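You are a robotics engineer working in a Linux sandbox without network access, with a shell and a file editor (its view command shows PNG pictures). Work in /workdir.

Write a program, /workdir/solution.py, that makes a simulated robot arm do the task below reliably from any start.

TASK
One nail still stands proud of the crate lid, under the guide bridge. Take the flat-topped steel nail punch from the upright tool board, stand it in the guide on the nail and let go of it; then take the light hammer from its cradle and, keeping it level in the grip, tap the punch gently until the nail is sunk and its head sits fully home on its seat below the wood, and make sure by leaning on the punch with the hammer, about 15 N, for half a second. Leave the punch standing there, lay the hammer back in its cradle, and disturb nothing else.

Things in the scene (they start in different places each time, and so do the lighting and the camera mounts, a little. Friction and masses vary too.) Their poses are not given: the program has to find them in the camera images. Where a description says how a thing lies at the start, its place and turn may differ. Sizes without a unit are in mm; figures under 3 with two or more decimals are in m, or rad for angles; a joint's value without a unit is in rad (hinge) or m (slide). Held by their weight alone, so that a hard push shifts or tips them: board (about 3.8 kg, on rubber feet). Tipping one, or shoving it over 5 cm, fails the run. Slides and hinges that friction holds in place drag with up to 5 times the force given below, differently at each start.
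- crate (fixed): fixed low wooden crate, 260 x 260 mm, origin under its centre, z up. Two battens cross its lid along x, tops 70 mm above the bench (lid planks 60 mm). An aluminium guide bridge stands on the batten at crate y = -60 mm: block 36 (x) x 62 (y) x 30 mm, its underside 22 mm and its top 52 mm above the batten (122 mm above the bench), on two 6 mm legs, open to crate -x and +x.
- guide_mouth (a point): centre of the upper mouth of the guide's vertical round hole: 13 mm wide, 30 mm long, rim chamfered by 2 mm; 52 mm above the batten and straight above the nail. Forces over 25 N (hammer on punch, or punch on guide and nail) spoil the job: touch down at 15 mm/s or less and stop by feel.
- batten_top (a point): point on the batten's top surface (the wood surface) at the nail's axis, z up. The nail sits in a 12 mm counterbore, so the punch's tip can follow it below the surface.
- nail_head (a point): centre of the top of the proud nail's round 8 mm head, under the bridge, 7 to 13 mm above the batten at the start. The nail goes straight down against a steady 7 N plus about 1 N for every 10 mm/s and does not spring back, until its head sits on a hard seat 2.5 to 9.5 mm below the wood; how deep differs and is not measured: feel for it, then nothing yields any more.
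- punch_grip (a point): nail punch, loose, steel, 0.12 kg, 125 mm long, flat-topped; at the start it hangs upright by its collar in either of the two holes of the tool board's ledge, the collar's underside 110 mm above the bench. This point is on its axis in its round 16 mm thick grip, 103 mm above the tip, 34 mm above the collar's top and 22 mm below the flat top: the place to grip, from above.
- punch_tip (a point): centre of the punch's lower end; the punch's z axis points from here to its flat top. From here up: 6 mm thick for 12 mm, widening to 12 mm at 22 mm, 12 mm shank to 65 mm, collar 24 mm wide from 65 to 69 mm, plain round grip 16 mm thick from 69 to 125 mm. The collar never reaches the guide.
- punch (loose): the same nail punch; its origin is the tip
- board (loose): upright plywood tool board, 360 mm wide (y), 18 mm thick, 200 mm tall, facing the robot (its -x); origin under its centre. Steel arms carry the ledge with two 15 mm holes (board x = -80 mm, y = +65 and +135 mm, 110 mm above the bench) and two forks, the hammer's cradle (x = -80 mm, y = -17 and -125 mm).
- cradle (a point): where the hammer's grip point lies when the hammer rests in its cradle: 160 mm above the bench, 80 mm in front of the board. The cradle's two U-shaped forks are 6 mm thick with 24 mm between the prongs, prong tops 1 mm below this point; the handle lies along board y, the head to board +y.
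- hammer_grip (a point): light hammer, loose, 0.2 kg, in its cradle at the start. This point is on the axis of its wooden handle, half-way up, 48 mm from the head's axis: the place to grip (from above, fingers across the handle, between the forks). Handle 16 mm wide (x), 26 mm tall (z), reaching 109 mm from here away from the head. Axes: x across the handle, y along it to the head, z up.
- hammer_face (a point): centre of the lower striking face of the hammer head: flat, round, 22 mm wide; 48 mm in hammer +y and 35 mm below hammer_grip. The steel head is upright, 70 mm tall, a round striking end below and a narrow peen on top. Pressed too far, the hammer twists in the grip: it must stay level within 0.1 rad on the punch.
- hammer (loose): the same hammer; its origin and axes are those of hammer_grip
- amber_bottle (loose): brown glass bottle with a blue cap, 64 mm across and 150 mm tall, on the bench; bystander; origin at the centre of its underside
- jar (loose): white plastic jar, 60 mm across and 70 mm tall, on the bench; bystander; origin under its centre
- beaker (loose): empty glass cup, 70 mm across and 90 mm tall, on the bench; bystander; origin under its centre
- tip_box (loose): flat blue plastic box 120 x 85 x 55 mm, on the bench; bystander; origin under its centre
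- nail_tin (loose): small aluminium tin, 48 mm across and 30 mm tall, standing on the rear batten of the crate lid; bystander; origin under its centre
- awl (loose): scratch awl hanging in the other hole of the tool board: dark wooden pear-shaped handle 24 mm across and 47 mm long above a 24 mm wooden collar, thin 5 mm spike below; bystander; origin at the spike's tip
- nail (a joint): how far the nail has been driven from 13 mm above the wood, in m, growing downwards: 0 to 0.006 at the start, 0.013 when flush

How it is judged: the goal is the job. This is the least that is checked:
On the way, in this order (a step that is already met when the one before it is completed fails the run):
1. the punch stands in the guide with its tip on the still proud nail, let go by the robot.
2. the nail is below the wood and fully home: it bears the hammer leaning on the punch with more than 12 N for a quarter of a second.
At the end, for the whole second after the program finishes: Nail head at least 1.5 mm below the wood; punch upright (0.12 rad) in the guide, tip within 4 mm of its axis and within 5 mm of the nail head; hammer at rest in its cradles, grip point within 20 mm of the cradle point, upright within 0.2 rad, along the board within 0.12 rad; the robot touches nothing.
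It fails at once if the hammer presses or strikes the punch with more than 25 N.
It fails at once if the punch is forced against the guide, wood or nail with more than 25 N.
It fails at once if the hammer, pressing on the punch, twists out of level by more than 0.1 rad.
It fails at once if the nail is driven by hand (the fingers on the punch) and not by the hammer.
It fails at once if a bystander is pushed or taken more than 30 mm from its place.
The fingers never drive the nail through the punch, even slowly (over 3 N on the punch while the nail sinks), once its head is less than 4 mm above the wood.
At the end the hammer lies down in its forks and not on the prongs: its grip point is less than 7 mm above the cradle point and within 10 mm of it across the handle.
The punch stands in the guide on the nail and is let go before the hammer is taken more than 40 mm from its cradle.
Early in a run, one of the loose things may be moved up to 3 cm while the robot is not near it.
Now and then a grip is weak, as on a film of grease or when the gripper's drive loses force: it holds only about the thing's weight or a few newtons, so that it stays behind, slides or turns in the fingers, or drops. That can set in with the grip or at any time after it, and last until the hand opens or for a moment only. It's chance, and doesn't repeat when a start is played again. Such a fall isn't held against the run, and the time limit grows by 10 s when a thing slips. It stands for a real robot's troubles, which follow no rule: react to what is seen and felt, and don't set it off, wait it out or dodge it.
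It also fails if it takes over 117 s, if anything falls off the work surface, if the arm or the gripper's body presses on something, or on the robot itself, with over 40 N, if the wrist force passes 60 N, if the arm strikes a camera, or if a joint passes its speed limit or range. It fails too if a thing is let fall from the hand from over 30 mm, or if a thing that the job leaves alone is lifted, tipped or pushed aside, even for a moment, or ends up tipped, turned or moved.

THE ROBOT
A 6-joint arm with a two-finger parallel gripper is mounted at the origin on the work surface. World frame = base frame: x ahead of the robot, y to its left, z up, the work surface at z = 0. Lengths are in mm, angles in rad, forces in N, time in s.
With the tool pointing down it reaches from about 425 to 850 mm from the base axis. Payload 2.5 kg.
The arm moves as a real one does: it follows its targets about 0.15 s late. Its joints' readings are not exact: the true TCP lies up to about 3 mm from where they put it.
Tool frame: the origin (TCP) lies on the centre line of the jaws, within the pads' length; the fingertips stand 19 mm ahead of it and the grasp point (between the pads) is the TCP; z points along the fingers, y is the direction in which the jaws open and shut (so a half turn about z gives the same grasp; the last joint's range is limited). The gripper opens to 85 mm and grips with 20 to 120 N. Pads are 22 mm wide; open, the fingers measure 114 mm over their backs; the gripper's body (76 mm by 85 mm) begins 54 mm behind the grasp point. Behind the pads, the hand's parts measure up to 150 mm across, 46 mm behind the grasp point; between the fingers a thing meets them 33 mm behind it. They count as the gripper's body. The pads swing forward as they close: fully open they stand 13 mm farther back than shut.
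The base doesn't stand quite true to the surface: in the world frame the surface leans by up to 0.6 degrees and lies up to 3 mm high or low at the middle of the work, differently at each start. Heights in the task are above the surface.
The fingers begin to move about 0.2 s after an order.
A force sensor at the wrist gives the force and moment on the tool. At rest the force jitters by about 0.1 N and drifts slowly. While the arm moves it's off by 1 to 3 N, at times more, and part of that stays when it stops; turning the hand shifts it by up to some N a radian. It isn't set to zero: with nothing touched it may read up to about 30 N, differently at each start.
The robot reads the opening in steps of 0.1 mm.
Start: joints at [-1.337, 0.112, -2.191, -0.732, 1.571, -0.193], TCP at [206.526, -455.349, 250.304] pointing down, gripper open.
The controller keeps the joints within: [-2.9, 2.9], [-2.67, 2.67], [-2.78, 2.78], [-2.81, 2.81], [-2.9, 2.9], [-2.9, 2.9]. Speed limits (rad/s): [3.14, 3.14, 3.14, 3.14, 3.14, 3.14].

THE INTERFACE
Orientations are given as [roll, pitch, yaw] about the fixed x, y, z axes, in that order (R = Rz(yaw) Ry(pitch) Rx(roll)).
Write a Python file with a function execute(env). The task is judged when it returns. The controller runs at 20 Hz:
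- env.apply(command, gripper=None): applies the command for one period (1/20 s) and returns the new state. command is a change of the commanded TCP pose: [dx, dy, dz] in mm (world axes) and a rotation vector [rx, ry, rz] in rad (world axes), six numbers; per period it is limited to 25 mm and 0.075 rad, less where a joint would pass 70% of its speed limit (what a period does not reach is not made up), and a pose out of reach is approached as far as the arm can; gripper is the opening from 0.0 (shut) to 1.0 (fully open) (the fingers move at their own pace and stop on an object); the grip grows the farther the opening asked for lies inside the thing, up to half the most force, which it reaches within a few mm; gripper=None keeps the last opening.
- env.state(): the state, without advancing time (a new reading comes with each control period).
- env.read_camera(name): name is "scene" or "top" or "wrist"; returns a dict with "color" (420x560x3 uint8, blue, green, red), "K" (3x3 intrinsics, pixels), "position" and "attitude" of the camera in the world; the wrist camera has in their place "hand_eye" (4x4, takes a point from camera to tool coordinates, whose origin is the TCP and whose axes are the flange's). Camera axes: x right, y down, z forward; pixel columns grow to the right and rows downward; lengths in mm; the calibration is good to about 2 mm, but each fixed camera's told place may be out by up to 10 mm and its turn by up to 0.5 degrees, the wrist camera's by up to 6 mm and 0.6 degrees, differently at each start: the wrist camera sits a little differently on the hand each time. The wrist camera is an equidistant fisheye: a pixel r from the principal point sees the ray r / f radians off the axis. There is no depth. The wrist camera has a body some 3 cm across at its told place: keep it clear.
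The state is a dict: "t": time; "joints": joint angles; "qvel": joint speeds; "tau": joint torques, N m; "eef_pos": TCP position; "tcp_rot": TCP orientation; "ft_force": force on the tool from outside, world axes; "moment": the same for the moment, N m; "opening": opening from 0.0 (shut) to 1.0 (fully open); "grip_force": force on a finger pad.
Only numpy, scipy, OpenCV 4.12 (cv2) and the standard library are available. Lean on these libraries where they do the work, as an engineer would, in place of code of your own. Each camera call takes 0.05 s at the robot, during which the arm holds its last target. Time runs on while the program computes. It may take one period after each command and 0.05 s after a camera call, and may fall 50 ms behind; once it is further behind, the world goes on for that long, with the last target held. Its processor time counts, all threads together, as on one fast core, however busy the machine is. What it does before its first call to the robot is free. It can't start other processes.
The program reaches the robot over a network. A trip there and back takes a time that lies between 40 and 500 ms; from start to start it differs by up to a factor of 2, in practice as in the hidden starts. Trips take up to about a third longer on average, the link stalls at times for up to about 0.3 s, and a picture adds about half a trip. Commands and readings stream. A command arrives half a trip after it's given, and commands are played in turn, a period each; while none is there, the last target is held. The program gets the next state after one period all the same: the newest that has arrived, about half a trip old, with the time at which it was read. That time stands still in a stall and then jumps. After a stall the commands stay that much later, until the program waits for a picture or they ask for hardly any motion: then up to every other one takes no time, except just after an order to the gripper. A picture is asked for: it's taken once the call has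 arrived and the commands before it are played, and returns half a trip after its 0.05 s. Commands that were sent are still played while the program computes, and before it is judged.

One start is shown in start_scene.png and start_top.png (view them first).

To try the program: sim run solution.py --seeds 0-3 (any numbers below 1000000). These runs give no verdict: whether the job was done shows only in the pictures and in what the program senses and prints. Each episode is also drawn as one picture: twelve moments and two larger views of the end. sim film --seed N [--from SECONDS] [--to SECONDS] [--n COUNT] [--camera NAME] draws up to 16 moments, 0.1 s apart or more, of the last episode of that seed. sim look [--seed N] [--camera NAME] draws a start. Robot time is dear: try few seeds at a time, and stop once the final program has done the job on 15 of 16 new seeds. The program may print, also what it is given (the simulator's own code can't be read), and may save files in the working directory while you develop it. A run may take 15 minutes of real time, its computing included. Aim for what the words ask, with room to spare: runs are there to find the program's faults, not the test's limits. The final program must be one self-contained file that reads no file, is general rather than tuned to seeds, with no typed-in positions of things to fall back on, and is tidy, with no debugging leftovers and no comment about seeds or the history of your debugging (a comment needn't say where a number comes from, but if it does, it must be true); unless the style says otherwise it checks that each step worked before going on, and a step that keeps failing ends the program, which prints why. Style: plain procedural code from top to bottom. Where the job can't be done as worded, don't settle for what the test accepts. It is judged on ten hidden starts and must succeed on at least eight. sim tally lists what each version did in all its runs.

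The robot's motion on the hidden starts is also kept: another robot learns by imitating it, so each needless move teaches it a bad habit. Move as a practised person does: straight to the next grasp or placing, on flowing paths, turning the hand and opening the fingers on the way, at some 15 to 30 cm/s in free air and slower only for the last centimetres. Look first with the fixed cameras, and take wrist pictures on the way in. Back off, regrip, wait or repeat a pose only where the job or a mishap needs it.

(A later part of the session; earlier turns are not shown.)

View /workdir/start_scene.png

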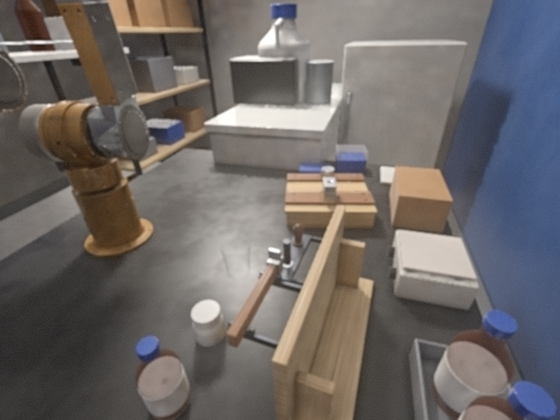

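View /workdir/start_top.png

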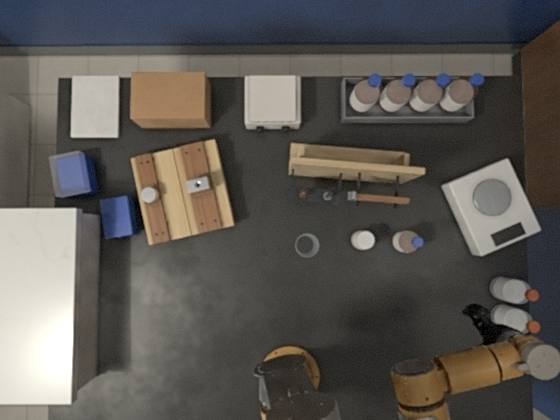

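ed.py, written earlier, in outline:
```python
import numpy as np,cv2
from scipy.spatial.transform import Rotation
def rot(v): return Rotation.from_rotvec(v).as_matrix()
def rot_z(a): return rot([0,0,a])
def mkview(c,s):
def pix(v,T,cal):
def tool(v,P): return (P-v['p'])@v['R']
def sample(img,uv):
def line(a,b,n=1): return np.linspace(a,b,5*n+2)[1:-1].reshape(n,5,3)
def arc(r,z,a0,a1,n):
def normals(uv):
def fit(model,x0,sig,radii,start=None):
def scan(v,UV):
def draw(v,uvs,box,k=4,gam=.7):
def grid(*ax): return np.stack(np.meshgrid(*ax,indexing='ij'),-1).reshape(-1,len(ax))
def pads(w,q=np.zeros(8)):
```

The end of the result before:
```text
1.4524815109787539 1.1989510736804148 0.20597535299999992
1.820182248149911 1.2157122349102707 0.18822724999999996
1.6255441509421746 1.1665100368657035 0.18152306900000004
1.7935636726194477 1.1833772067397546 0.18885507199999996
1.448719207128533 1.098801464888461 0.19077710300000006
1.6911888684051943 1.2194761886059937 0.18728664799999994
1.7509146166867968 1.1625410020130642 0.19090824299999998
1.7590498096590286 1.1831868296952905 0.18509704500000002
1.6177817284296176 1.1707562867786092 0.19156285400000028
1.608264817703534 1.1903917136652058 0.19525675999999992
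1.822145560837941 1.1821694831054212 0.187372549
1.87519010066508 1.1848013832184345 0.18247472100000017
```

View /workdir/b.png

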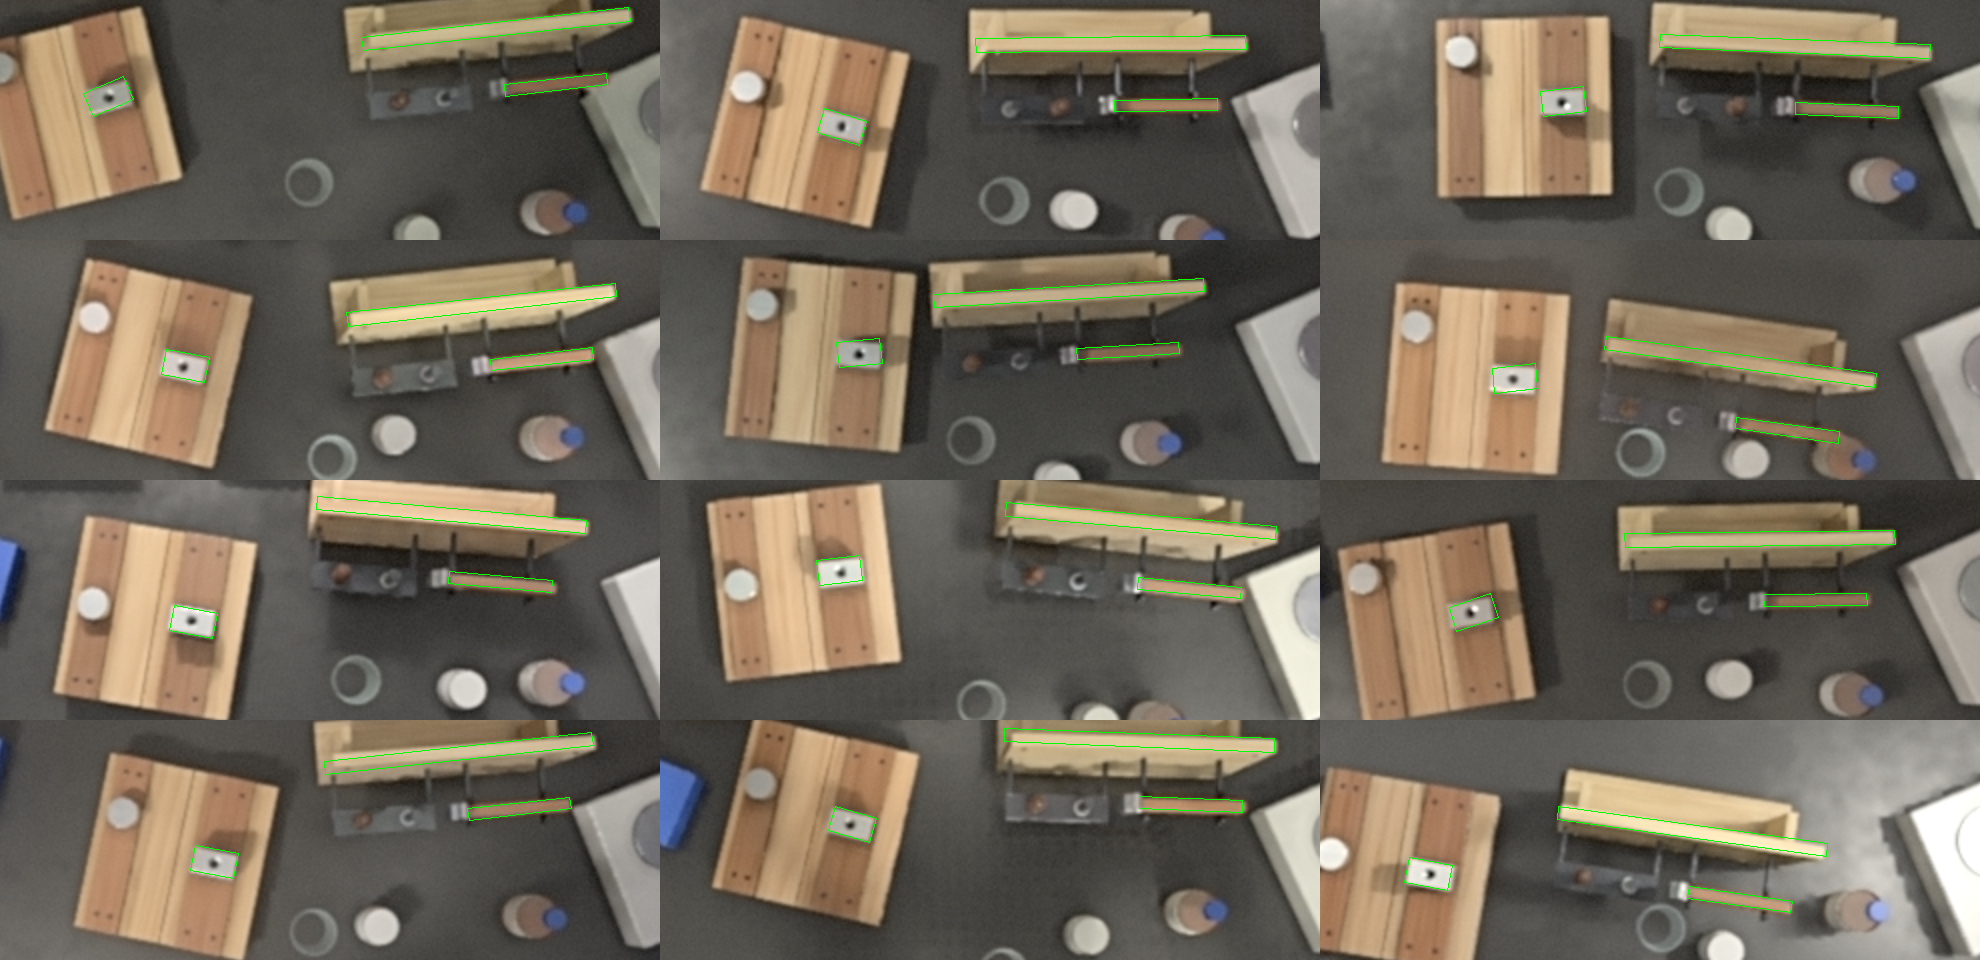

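```bash
cd /workdir; sim run probe.py --seeds 2-5; python3 -c "
import pickle,cv2,glob,numpy as np
R=[]
for f in sorted(glob.glob('d/q_*')):
    P=pickle.load(open(f,'rb'))[1];R.append(np.hstack([P[i][1]['color'] for i in (1,2,3,6)]))
cv2.imwrite('a.png',np.vstack(R))"
```

View /workdir/a.png

```text
seed 2: ran (17.14 s, 0.15 s of it while the program computed)
  peaks (forces smoothed over 0.04 s; joint_speed as a share of its limit): {'wrist_N': 0.96, 'joint_speed': 0.59}
  printed:
    (np.float64(1.6707883227790103), array([ 650., -240.,    0.]), np.float64(-1.1102230246251565e-16)) (np.float64(1.212934606125952), array([535.874, 140.447,   0.   ]), np.float64(-0.30000000000000004))
    0.3916 [[  -0.      -0.944   -0.329   85.339]
     [   1.      -0.       0.      23.679]
     [  -0.      -0.329    0.944 -124.836]
     [   0.       0.       0.       1.   ]] [[325.192   0.    284.113]
     [  0.    325.192 209.357]
     [  0.      0.      1.   ]]
seed 3: ran (17.98 s, 0.15 s of it while the program computed)
  peaks (forces smoothed over 0.04 s; joint_speed as a share of its limit): {'wrist_N': 1.03, 'joint_speed': 0.59}
  printed:
    (np.float64(1.5777284002570366), array([ 622.961, -241.449,    0.   ]), np.float64(-0.0500000000000001)) (np.float64(1.1620017650606518), array([545.894,  70.591,   0.   ]), np.float64(0.19999999999999984))
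    0.4333 [[  -0.      -0.944   -0.329   85.334]
     [   1.      -0.       0.      23.669]
     [  -0.      -0.329    0.944 -124.841]
     [   0.       0.       0.       1.   ]] [[325.192   0.    284.113]
     [  0.    325.192 209.357]
     [  0.      0.      1.   ]]
seed 4: ran (16.84 s, 0.15 s of it while the program computed)
  peaks (forces smoothed over 0.04 s; joint_speed as a share of its limit): {'wrist_N': 1.91, 'joint_speed': 0.58}
  printed:
    (np.float64(1.742691198728999), array([ 607.696, -251.676,    0.   ]), np.float64(0.1499999999999999)) (np.float64(1.189973526725809), array([530.797, 156.943,   0.   ]), np.float64(-0.20000000000000007))
    0.3333 [[  -0.      -0.944   -0.329   85.331]
     [   1.      -0.       0.      23.674]
     [  -0.      -0.329    0.944 -124.84 ]
     [   0.       0.       0.       1.   ]] [[325.192   0.    284.113]
     [  0.    325.192 209.357]
     [  0.      0.      1.   ]]
seed 5: ran (16.38 s, 0.15 s of it while the program computed)
  peaks (forces smoothed over 0.04 s; joint_speed as a share of its limit): {'wrist_N': 1.42, 'joint_speed': 0.59}
  printed:
    (np.float64(1.4463885845891713), array([ 603.753, -175.031,    0.   ]), np.float64(0.04999999999999982)) (np.float64(1.099624260987457), array([541.854, 115.688,   0.   ]), np.float64(0.19999999999999984))
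    0.2917 [[  -0.      -0.944   -0.329   85.34 ]
     [   1.      -0.       0.      23.674]
     [  -0.      -0.329    0.944 -124.837]
     [   0.       0.       0.       1.   ]] [[325.192   0.    284.113]
     [  0.    325.192 209.357]
     [  0.      0.      1.   ]]
seed 2 drawn, picture: /workdir/pics/film_6_2.png
seed 3 drawn, picture: /workdir/pics/film_6_3.png
seed 4 drawn, picture: /workdir/pics/film_6_4.png
seed 5 drawn, picture: /workdir/pics/film_6_5.png
4 run
```

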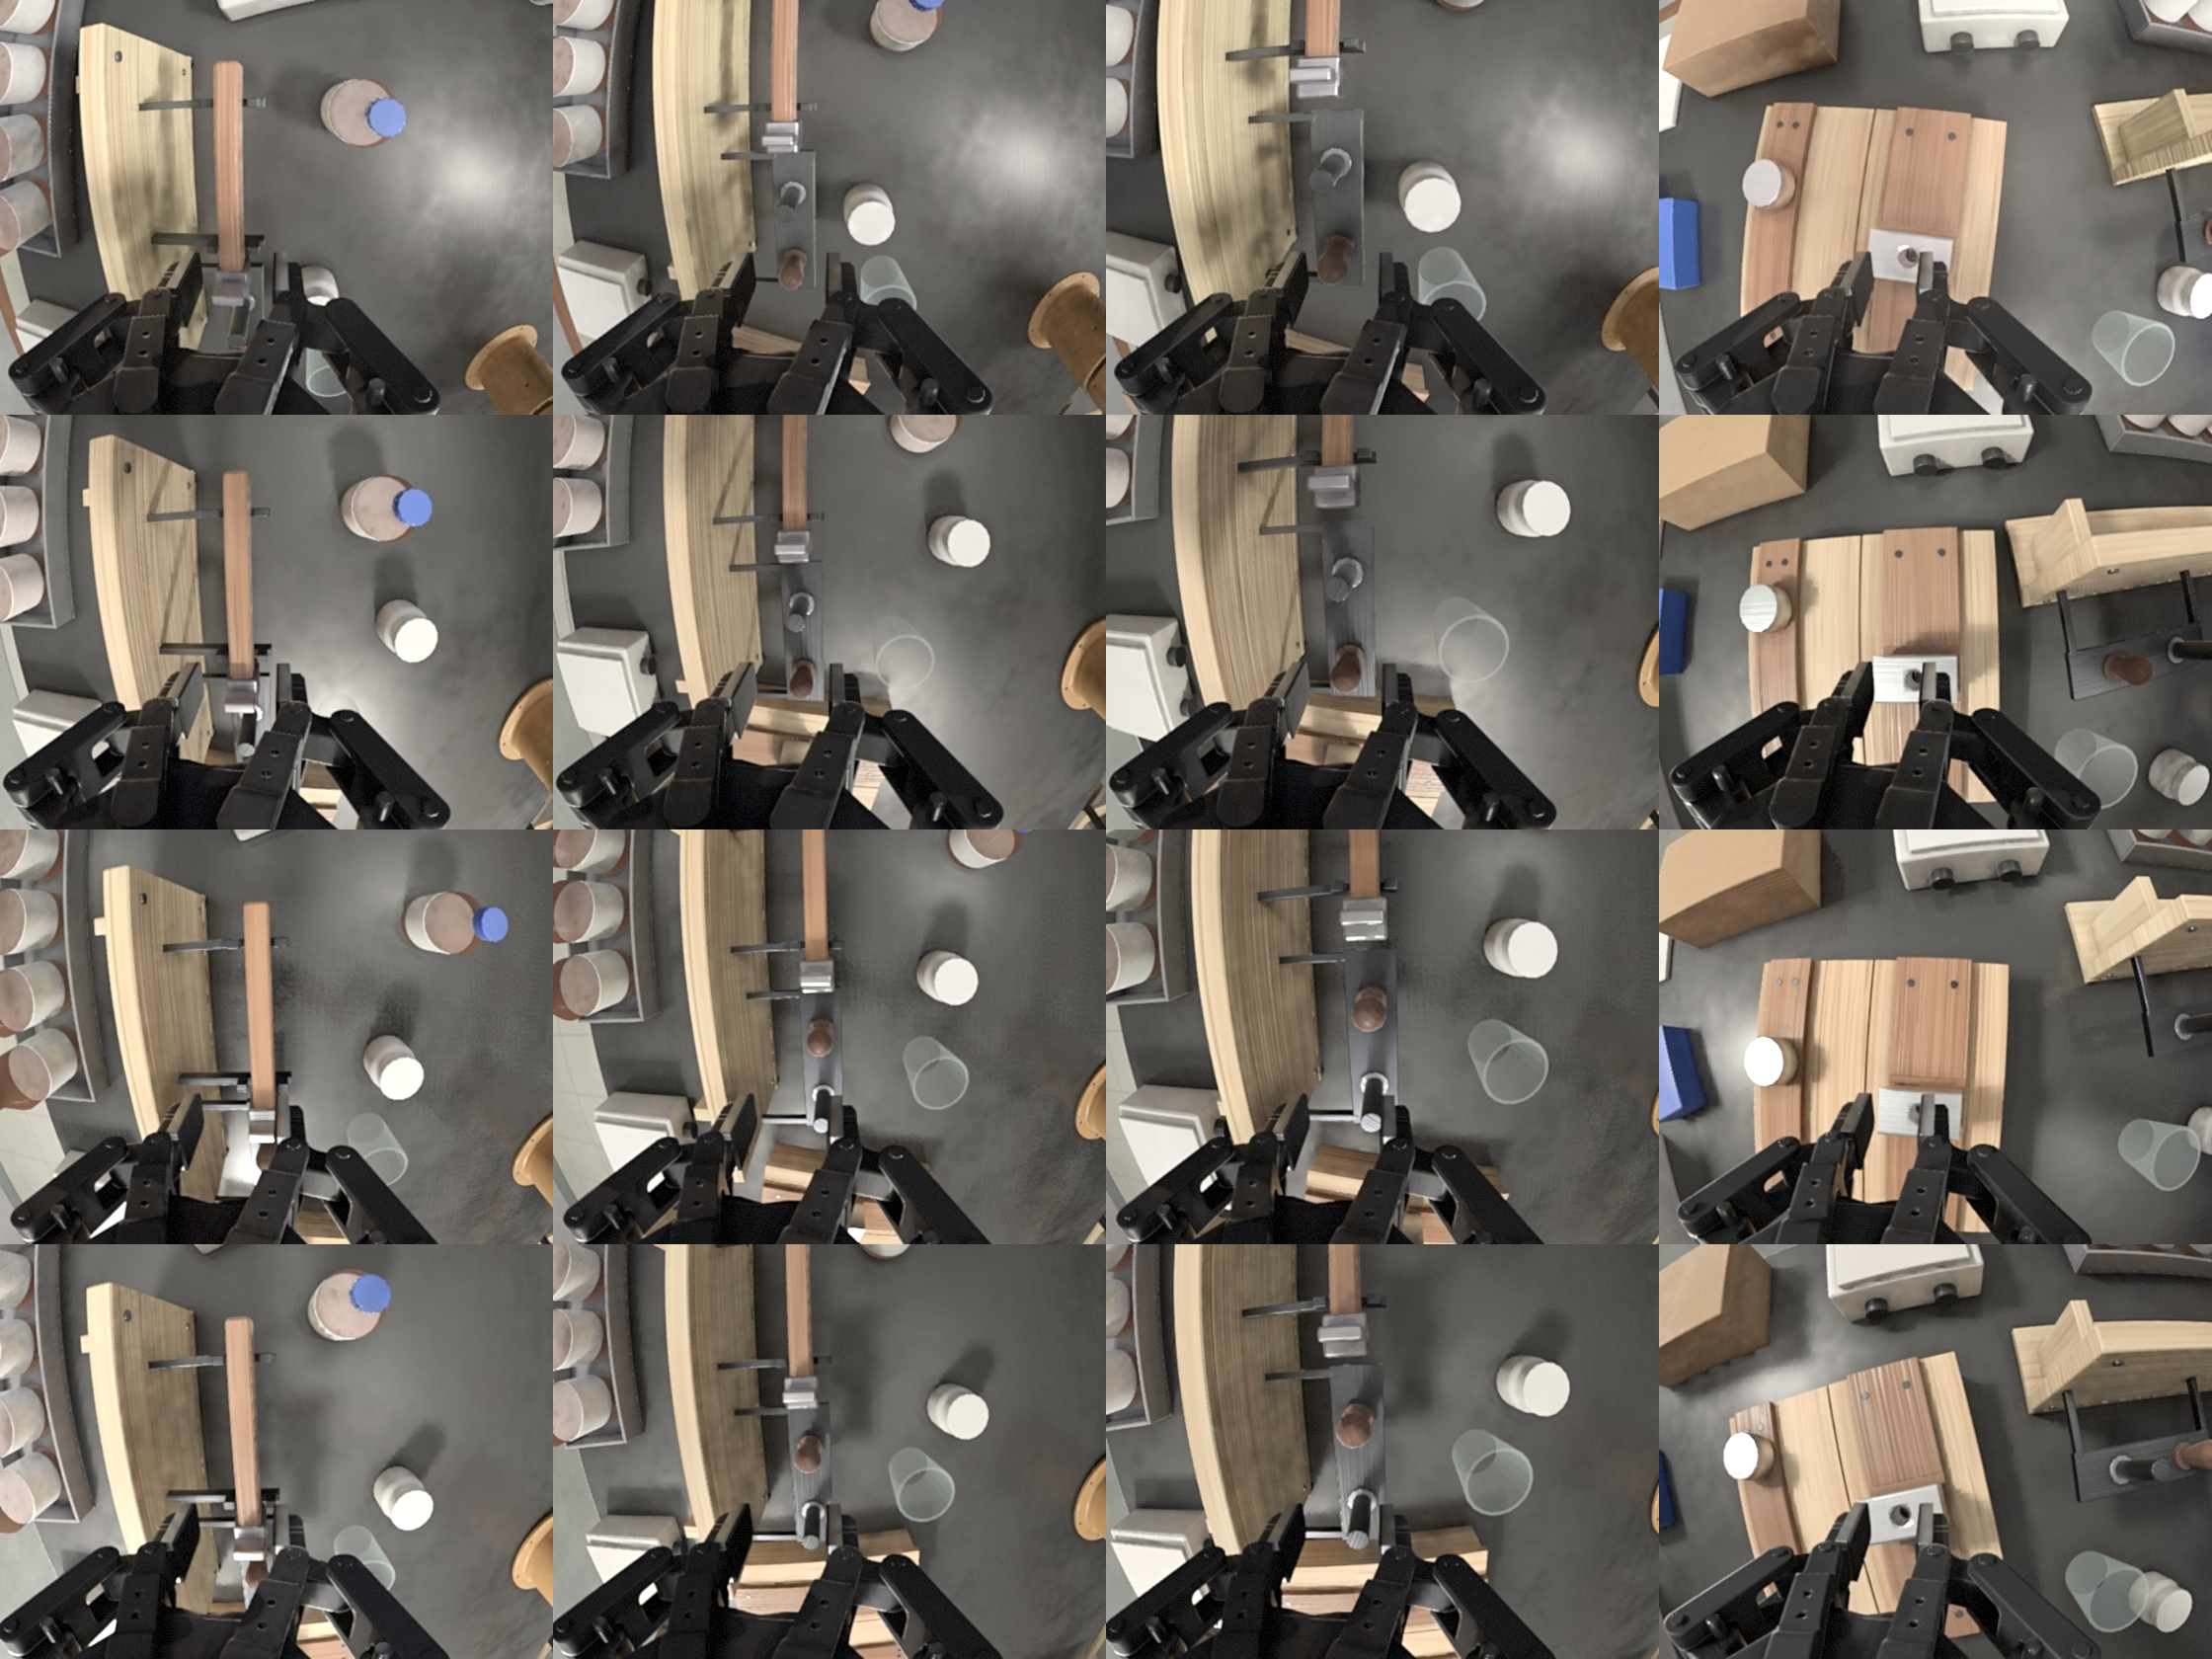

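```bash
cd /workdir; cat > t3.py <<'E'
from ed import *
import pickle,glob
np.set_printoptions(precision=3,suppress=True,linewidth=200)
def pads(w,q=np.zeros(12)):
    tip=19+q[0]-(.935+q[8])*(56.9-np.sqrt(57.15**2-(w/2-4.9)**2));E=[];h=w/2*(1+q[7])
    for s in (-1,1):
        a,m,b=s*(h+q[1]),s*(h+1.3+q[9]),s*(h+7.5+q[2]);X=11+q[3]
        E+=[line([X,m,tip-1],[X,m,tip-33],3),line([X,b,tip-1],[X,b,tip-33],3),line([X,m,tip],[X,b,tip])]
        b2=s*(h+14+q[4]);Xb=7+q[5];zb=tip-3+q[6]
        if s>0:E+=[line([Xb,b+s,zb],[Xb,b2-s*2,zb]),line([Xb,b2,tip-10],[Xb,b2,tip-26],2)]
        if s<0:E+=[line([X-2,a,tip],[-X,a,tip],2),line([-X,a,tip],[-X,a,tip-30],2),line([-Xb+0,b2,0],[-Xb,b2,1])[:0],line([Xb,b2,tip-10],[Xb,b2,tip-26],2)]
    return np.concatenate(E)
S=[];x0=[];sig=[]
G=grid(*[np.arange(-9,9.1,1)]*2,np.arange(-6,6.1,2))
for f in sorted(glob.glob('d/q_*')):
    L,P,top,b,cr=pickle.load(open(f,'rb'));V=[mkview(c,s) for _,c,s in P]
    s=sum(scan(v,pix(v,pads(v['w'])-G[:,None,None],np.zeros(6))) for v in V[:4]);c0=np.r_[G[s.argmax()],0,0,0]
    cal=fit(lambda x:[(v,pix(v,pads(v['w']),x)) for v in V],np.zeros(6),[4]*3+[.005]*3,(3,2,2),c0)[0]
    v=V[5];H=grid(np.arange(-20,20,1.),np.arange(-20,20,1.),[122])+cr[1]
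    best=max(((s:=scan(v,pix(v,tool(v,guide()@rot_z(y).T+H[:,None,None]),cal))).max(),y,s.argmax()) for y in cr[2]+np.arange(-.3,.31,.1))
    g=np.r_[H[best[2]],best[1]]
    r=fit(lambda x:[(v,pix(v,tool(v,guide()@rot_z(x[9]).T+x[6:9]),x)) for v in (V[4],V[5],V[6],V[7])],np.r_[np.zeros(6),g],[4]*3+[.005]*3+[9,9,4,.1],(6,4,3,2,2),np.r_[cal,g])
    print(cal,'\n',r[0],r[1],'\n',r[2],cr[1])
    S.append(V);x0+=list(np.r_[cal,r[0][6:]]);sig+=[4]*3+[.005]*3+[9,9,4,.1]
def model(x):
    M=[]
    for k,V in enumerate(S):
        y=x[12+10*k:]
        M+=[(v,pix(v,tool(v,guide()@rot_z(y[9]).T+y[6:9]),y)) for v in V[4:]]*2
        M+=[(v,pix(v,pads(v['w'],x),y)) for v in V]
    return M
st=np.r_[np.zeros(12),x0];p=st.copy()
for k in range(4):p[12+10*k:18+10*k]=0
x,q,sd,res=fit(model,p,[2,1,1,1,2,2,3,.03,.1,.5,1,1]+sig,(4,3,3,2,2,2,1.5),st)
print(q,x[:12],sd[:12]);print(x[12:].reshape(-1,10))
O=[np.hstack([draw(V[i],[pix(V[i],pads(V[i]['w'],x),x[12+10*k:])],(110,245,280,105),3) for i in (0,4)]) for k,V in enumerate(S)]
cv2.imwrite('a.png',np.vstack(O))
for k,V in enumerate(S):
    print('true',x[12+10*k:18+10*k])
    for ii in ([0],[1],[2],[3],[0,2],[0,2,3]):
        s=sum(scan(V[i],pix(V[i],pads(V[i]['w'],x)-G[:,None,None],np.zeros(6))) for i in ii);c0=np.r_[G[s.argmax()],0,0,0]
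        r=fit(lambda y:[(V[i],pix(V[i],pads(V[i]['w'],x),y)) for i in ii],np.zeros(6),[4]*3+[.005]*3,(3,2,1.5),c0);print(ii,r[0]-x[12+10*k:18+10*k],r[1])
E
python3 t3.py
```

View /workdir/a.png

```text
[-0.339  1.34  -1.496  0.007  0.001  0.009] 
 [ -0.334  -1.547  -1.244  -0.002  -0.002   0.001 537.855 160.643 123.472  -0.206] 0.81874275 
 [0.843 0.94  0.689 0.004 0.003 0.003 0.183 0.181 0.451 0.006] [530.797 156.943   0.   ]
[-3.77  -0.985  0.495  0.004  0.003  0.001] 
 [ -3.745  -2.74   -0.198  -0.     -0.004  -0.    541.022 118.109 121.361  -0.11 ] 0.5841938 
 [0.981 0.955 0.765 0.004 0.004 0.003 0.215 0.204 0.56  0.007] [541.854 115.688   0.   ]
[4.673 0.228 2.108 0.011 0.006 0.   ] 
 [  2.754  -2.5     2.864   0.001   0.003   0.    527.201 142.086 120.514  -0.199] 0.7550694 
 [0.928 0.99  0.751 0.004 0.004 0.003 0.196 0.191 0.482 0.006] [535.874 140.447   0.   ]
[-0.329  0.043  5.63   0.001  0.004  0.005] 
 [ -0.178  -1.02    5.313  -0.003   0.001   0.005 547.364  83.436 117.208   0.048] 0.7118195 
 [0.934 0.946 0.744 0.004 0.004 0.003 0.182 0.187 0.487 0.006] [545.894  70.591   0.   ]
0.8561492 [-0.883 -0.428 -0.389 -1.319 -0.563 -1.35  -0.465  0.003 -0.008  0.309  0.     0.   ] [0.342 0.057 0.04  0.061 0.057 0.111 0.226 0.003 0.013 0.037 1.    1.   ]
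[[ -3.117  -0.105  -2.077  -0.      0.008   0.008 537.505 160.226 123.765  -0.211]
 [ -5.94   -2.519   0.195  -0.002   0.006  -0.002 540.512 117.439 121.666  -0.1  ]
 [  2.413  -0.286   2.857   0.008   0.005   0.002 527.131 141.681 120.341  -0.201]
 [ -3.029  -0.962   5.241  -0.003   0.01    0.004 546.911  83.273 118.46    0.047]]
true [-3.117 -0.105 -2.077 -0.     0.008  0.008]
[0] [ 1.128 -0.583  0.666  0.002 -0.008 -0.007] 0.9130435
[1] [ 1.399 -0.583  0.293 -0.001 -0.009 -0.006] 0.8624814
[2] [ 1.336 -0.374  0.55  -0.001 -0.009 -0.004] 0.93173575
[3] [ 1.307 -0.417  0.529 -0.001 -0.009 -0.005] 0.86430573
[0, 2] [ 0.867 -0.121  0.888  0.001 -0.008 -0.002] 0.924203
[0, 2, 3] [ 0.859 -0.062  0.819  0.    -0.007 -0.001] 0.9165283
true [-5.94  -2.519  0.195 -0.002  0.006 -0.002]
[0] [ 0.417  0.469  0.743  0.004 -0.005  0.001] 0.97328043
[1] [ 0.731  0.44   0.862  0.002 -0.006  0.001] 0.8733262
[2] [ 0.624  0.493  0.864  0.002 -0.006  0.003] 0.8560304
[3] [ 0.734  0.658  0.152  0.005 -0.006  0.001] 1.0
[0, 2] [ 0.36   0.602  0.888  0.003 -0.005  0.002] 0.9176313
[0, 2, 3] [ 0.359  0.77   0.637  0.005 -0.005  0.002] 0.94616556
true [ 2.413 -0.286  2.857  0.008  0.005  0.002]
[0] [ 0.427 -0.887  0.406 -0.004 -0.003 -0.004] 0.95652175
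[1] [ 0.769 -0.952 -0.518 -0.006 -0.004 -0.003] 0.92075807
[2] [ 0.657 -0.972 -0.313 -0.006 -0.004 -0.004] 0.9593918
[3] [ 0.661 -1.075 -0.322 -0.007 -0.004 -0.004] 0.8695652
[0, 2] [ 0.373 -0.667  0.131 -0.004 -0.002 -0.002] 0.9573231
[0, 2, 3] [ 0.368 -0.713 -0.03  -0.004 -0.002 -0.003] 0.92802584
true [-3.029 -0.962  5.241 -0.003  0.01   0.004]
[0] [ 1.159  0.02   1.128  0.004 -0.009 -0.004] 0.9130435
[1] [ 1.317 -0.021  0.61   0.001 -0.01  -0.002] 0.97971296
[2] [ 1.32  -0.075  0.854  0.001 -0.01  -0.003] 0.9178104
[3] [ 1.274 -0.151  0.953  0.001 -0.01  -0.003] 0.8821064
[0, 2] [ 1.082  0.115  1.034  0.002 -0.01  -0.001] 0.91688883
[0, 2, 3] [ 1.08   0.072  1.044  0.001 -0.01  -0.001] 0.9038095
```

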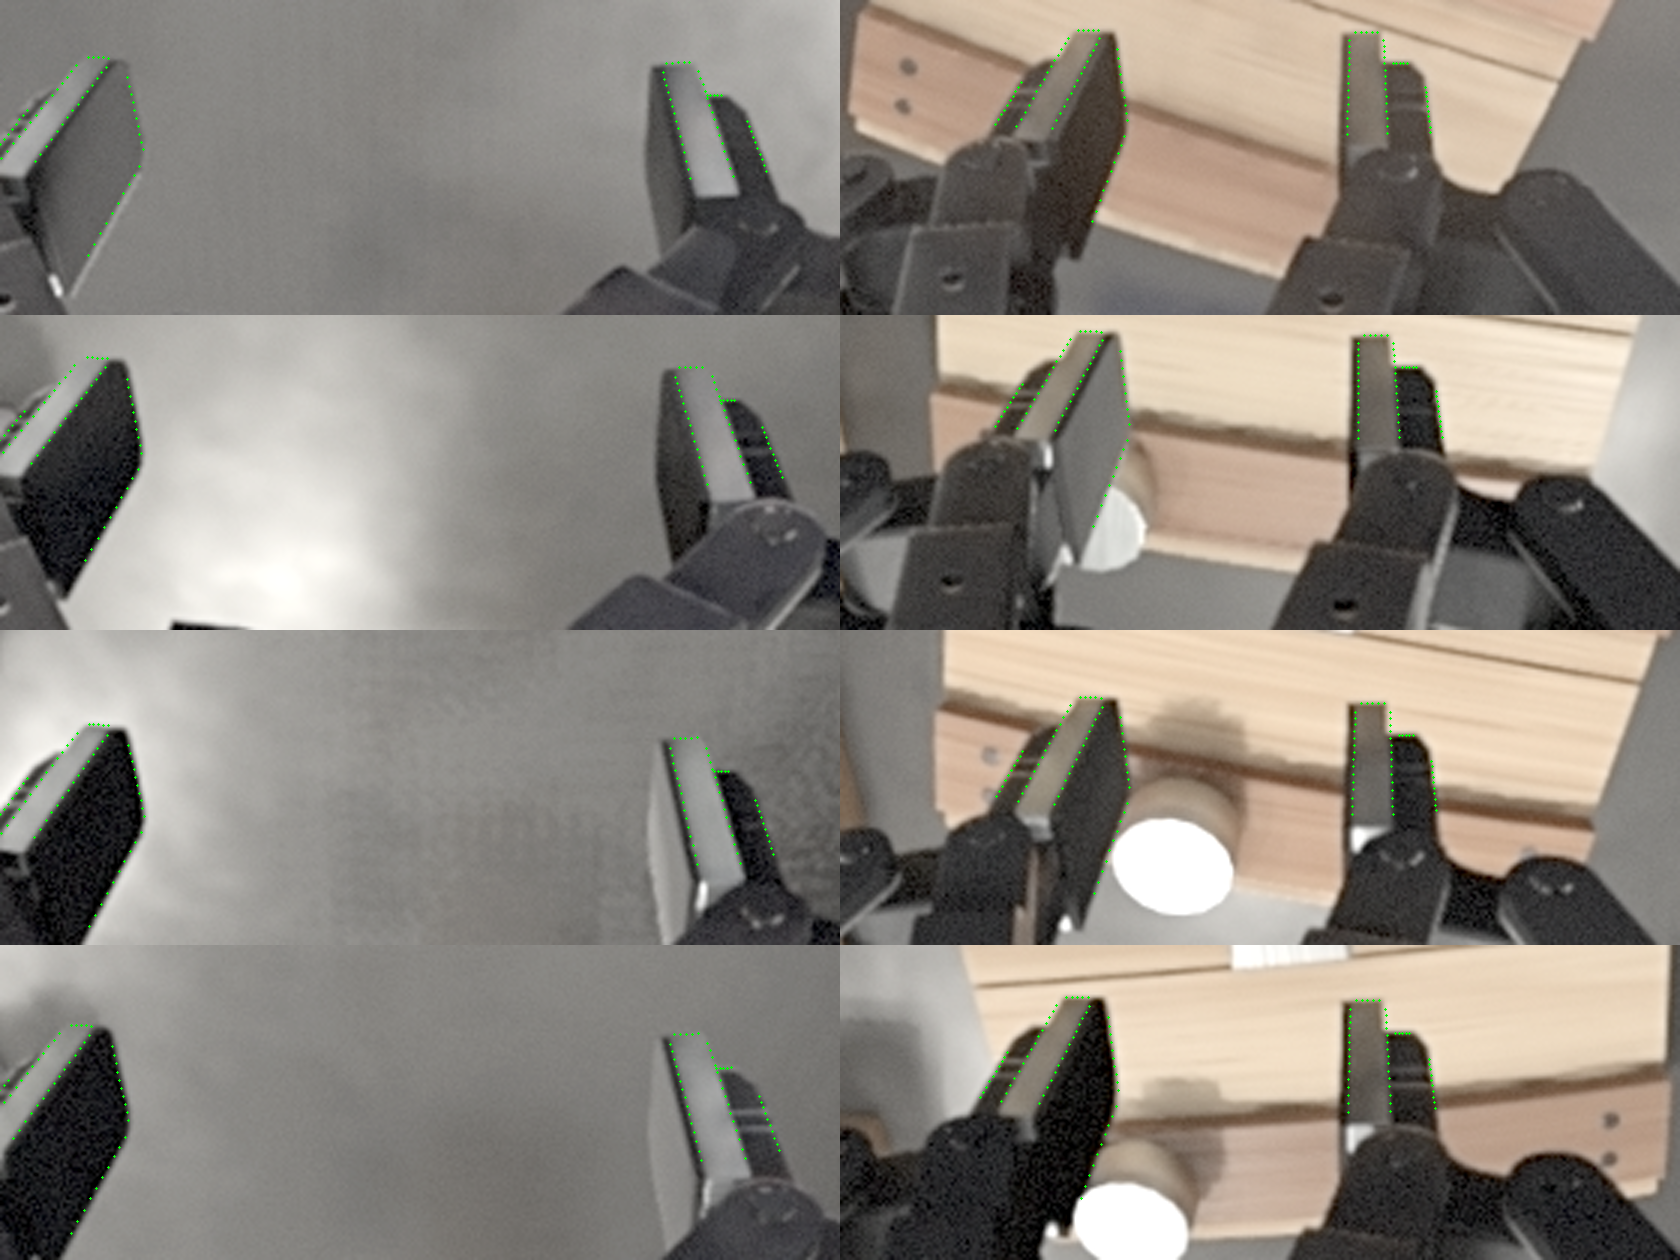

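```bash
cd /workdir; sed -i 's/line(\[X-2,a,tip\],\[-X,a,tip\],2),line(\[-X,a,tip\],\[-X,a,tip-30\],2)/line([8,a,tip+q[11]],[-10,a,tip+q[11]],2),line([-11+q[10],a,tip],[-11+q[10],a,tip-30],2)/; s/\.5,1,1\]+sig/.5,2,.3]+sig/; s/(4,3,3,2,2,2,1.5)/(5,4,4,3,3,2,2,2,1.5)/' t3.py; python3 t3.py | tail -33
```

```text
0.84384555 [-2.959 -0.27  -0.516  0.126 -0.776  0.11  -0.299 -0.011 -0.016  0.252  2.68   0.659] [0.726 0.093 0.053 0.399 0.082 0.418 0.224 0.005 0.014 0.038 0.544 0.254]
[[ -2.333  -0.578  -1.685  -0.002   0.005   0.008 537.683 160.386 123.641  -0.209]
 [ -5.097  -2.162   0.795   0.002   0.001   0.    541.35  118.039 120.245  -0.128]
 [  3.031  -0.941   3.001   0.006   0.003   0.001 527.167 141.777 120.179  -0.201]
 [ -2.278  -1.527   5.388  -0.005   0.008   0.004 546.999  83.388 118.298   0.048]]
true [-2.333 -0.578 -1.685 -0.002  0.005  0.008]
[0] [ 0.67  -0.435  0.371  0.002 -0.005 -0.006] 0.9130435
[1] [ 0.961 -0.461  0.019 -0.001 -0.006 -0.005] 0.8647325
[2] [ 0.918 -0.27   0.207 -0.    -0.006 -0.004] 0.9272605
[3] [ 0.867 -0.305  0.207  0.    -0.006 -0.005] 0.86607826
[0, 2] [ 0.55  -0.017  0.579  0.001 -0.005 -0.001] 0.90728265
[0, 2, 3] [ 0.545  0.01   0.51   0.001 -0.005 -0.001] 0.9256633
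true [-5.097 -2.162  0.795  0.002  0.001  0.   ]
[0] [-0.02  -0.151  0.312 -0.001 -0.001 -0.   ] 0.9725709
[1] [ 0.281 -0.203  0.121 -0.002 -0.002 -0.   ] 0.8695652
[2] [ 0.212 -0.135  0.199 -0.002 -0.002  0.   ] 0.89918137
[3] [ 0.274  0.075 -0.422  0.001 -0.002 -0.001] 1.0
[0, 2] [-0.07  -0.052  0.35  -0.001 -0.001  0.   ] 0.93519044
[0, 2, 3] [ 0.04  -0.004  0.174  0.    -0.001 -0.   ] 0.91570413
true [ 3.031 -0.941  3.001  0.006  0.003  0.001]
[0] [ 0.139 -0.65   0.269 -0.003 -0.001 -0.003] 0.95652175
[1] [ 0.402 -0.619 -0.54  -0.004 -0.001 -0.002] 0.8764843
[2] [ 0.312 -0.58  -0.435 -0.003 -0.001 -0.003] 0.9591884
[3] [ 0.321 -0.658 -0.467 -0.005 -0.001 -0.002] 0.9130435
[0, 2] [ 0.098 -0.451  0.063 -0.002 -0.    -0.002] 0.95652175
[0, 2, 3] [ 0.055 -0.404 -0.124 -0.003  0.    -0.001] 0.9277151
true [-2.278 -1.527  5.388 -0.005  0.008  0.004]
[0] [ 0.739  0.201  0.94   0.005 -0.006 -0.003] 0.9130435
[1] [ 0.949  0.181  0.381  0.002 -0.007 -0.002] 0.98370016
[2] [ 0.932  0.146  0.663  0.003 -0.008 -0.002] 0.92094886
[3] [ 0.894  0.07   0.764  0.002 -0.008 -0.003] 0.8807735
[0, 2] [ 0.773  0.347  0.892  0.004 -0.007 -0.001] 0.9183945
[0, 2, 3] [ 0.799  0.239  0.89   0.003 -0.008 -0.001] 0.9056736
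```

```bash
cd /workdir; sed -i 's/\[2,1,1,1,2,2,3,.03,.1/[.7,1,1,1,2,2,3,.0001,.01/' t3.py; python3 t3.py | tail -33 | head -12;python3 -c "
import pickle,cv2,glob,numpy as np
F=sorted(glob.glob('d/q_*'))
def z(f,i,x,y,w,h,k=4,g=.6):
    I=pickle.load(open(F[f],'rb'))[1][i][1]['color'][y:y+h,x:x+w];I=(255*(I/255.)**g).astype('u1');return cv2.resize(I,None,fx=k,fy=k,interpolation=cv2.INTER_CUBIC)
cv2.imwrite('a.png',np.hstack([z(0,1,70,10,230,330),z(2,1,80,10,230,330)]))
"
```

View /workdir/a.png

```text
0.83660734 [-1.345 -0.253 -0.432 -0.614 -0.632 -0.635 -0.39   0.    -0.002  0.282  1.741  0.667] [0.252 0.092 0.044 0.218 0.059 0.232 0.224 0.    0.008 0.037 0.29  0.25 ]
[[ -2.326  -0.13   -1.685  -0.      0.005   0.009 537.701 160.314 123.521  -0.209]
 [ -5.107  -1.766   0.821   0.003   0.002   0.001 541.297 117.953 120.084  -0.129]
 [  3.178  -0.45    3.165   0.008   0.002   0.002 527.206 141.699 120.085  -0.201]
 [ -2.209  -1.07    5.574  -0.004   0.007   0.004 547.013  83.331 118.207   0.047]]
true [-2.326 -0.13  -1.685 -0.     0.005  0.009]
[0] [ 0.75  -0.601  0.296  0.001 -0.005 -0.006] 0.9130435
[1] [ 1.017 -0.621 -0.02  -0.002 -0.006 -0.006] 0.86182654
[2] [ 0.961 -0.405  0.209 -0.001 -0.006 -0.004] 0.93047017
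[3] [ 0.933 -0.471  0.207 -0.001 -0.006 -0.005] 0.86432093
[0, 2] [ 0.587 -0.189  0.526  0.    -0.005 -0.002] 0.91982234
[0, 2, 3] [ 0.544 -0.121  0.5   -0.    -0.005 -0.001] 0.91371286
```

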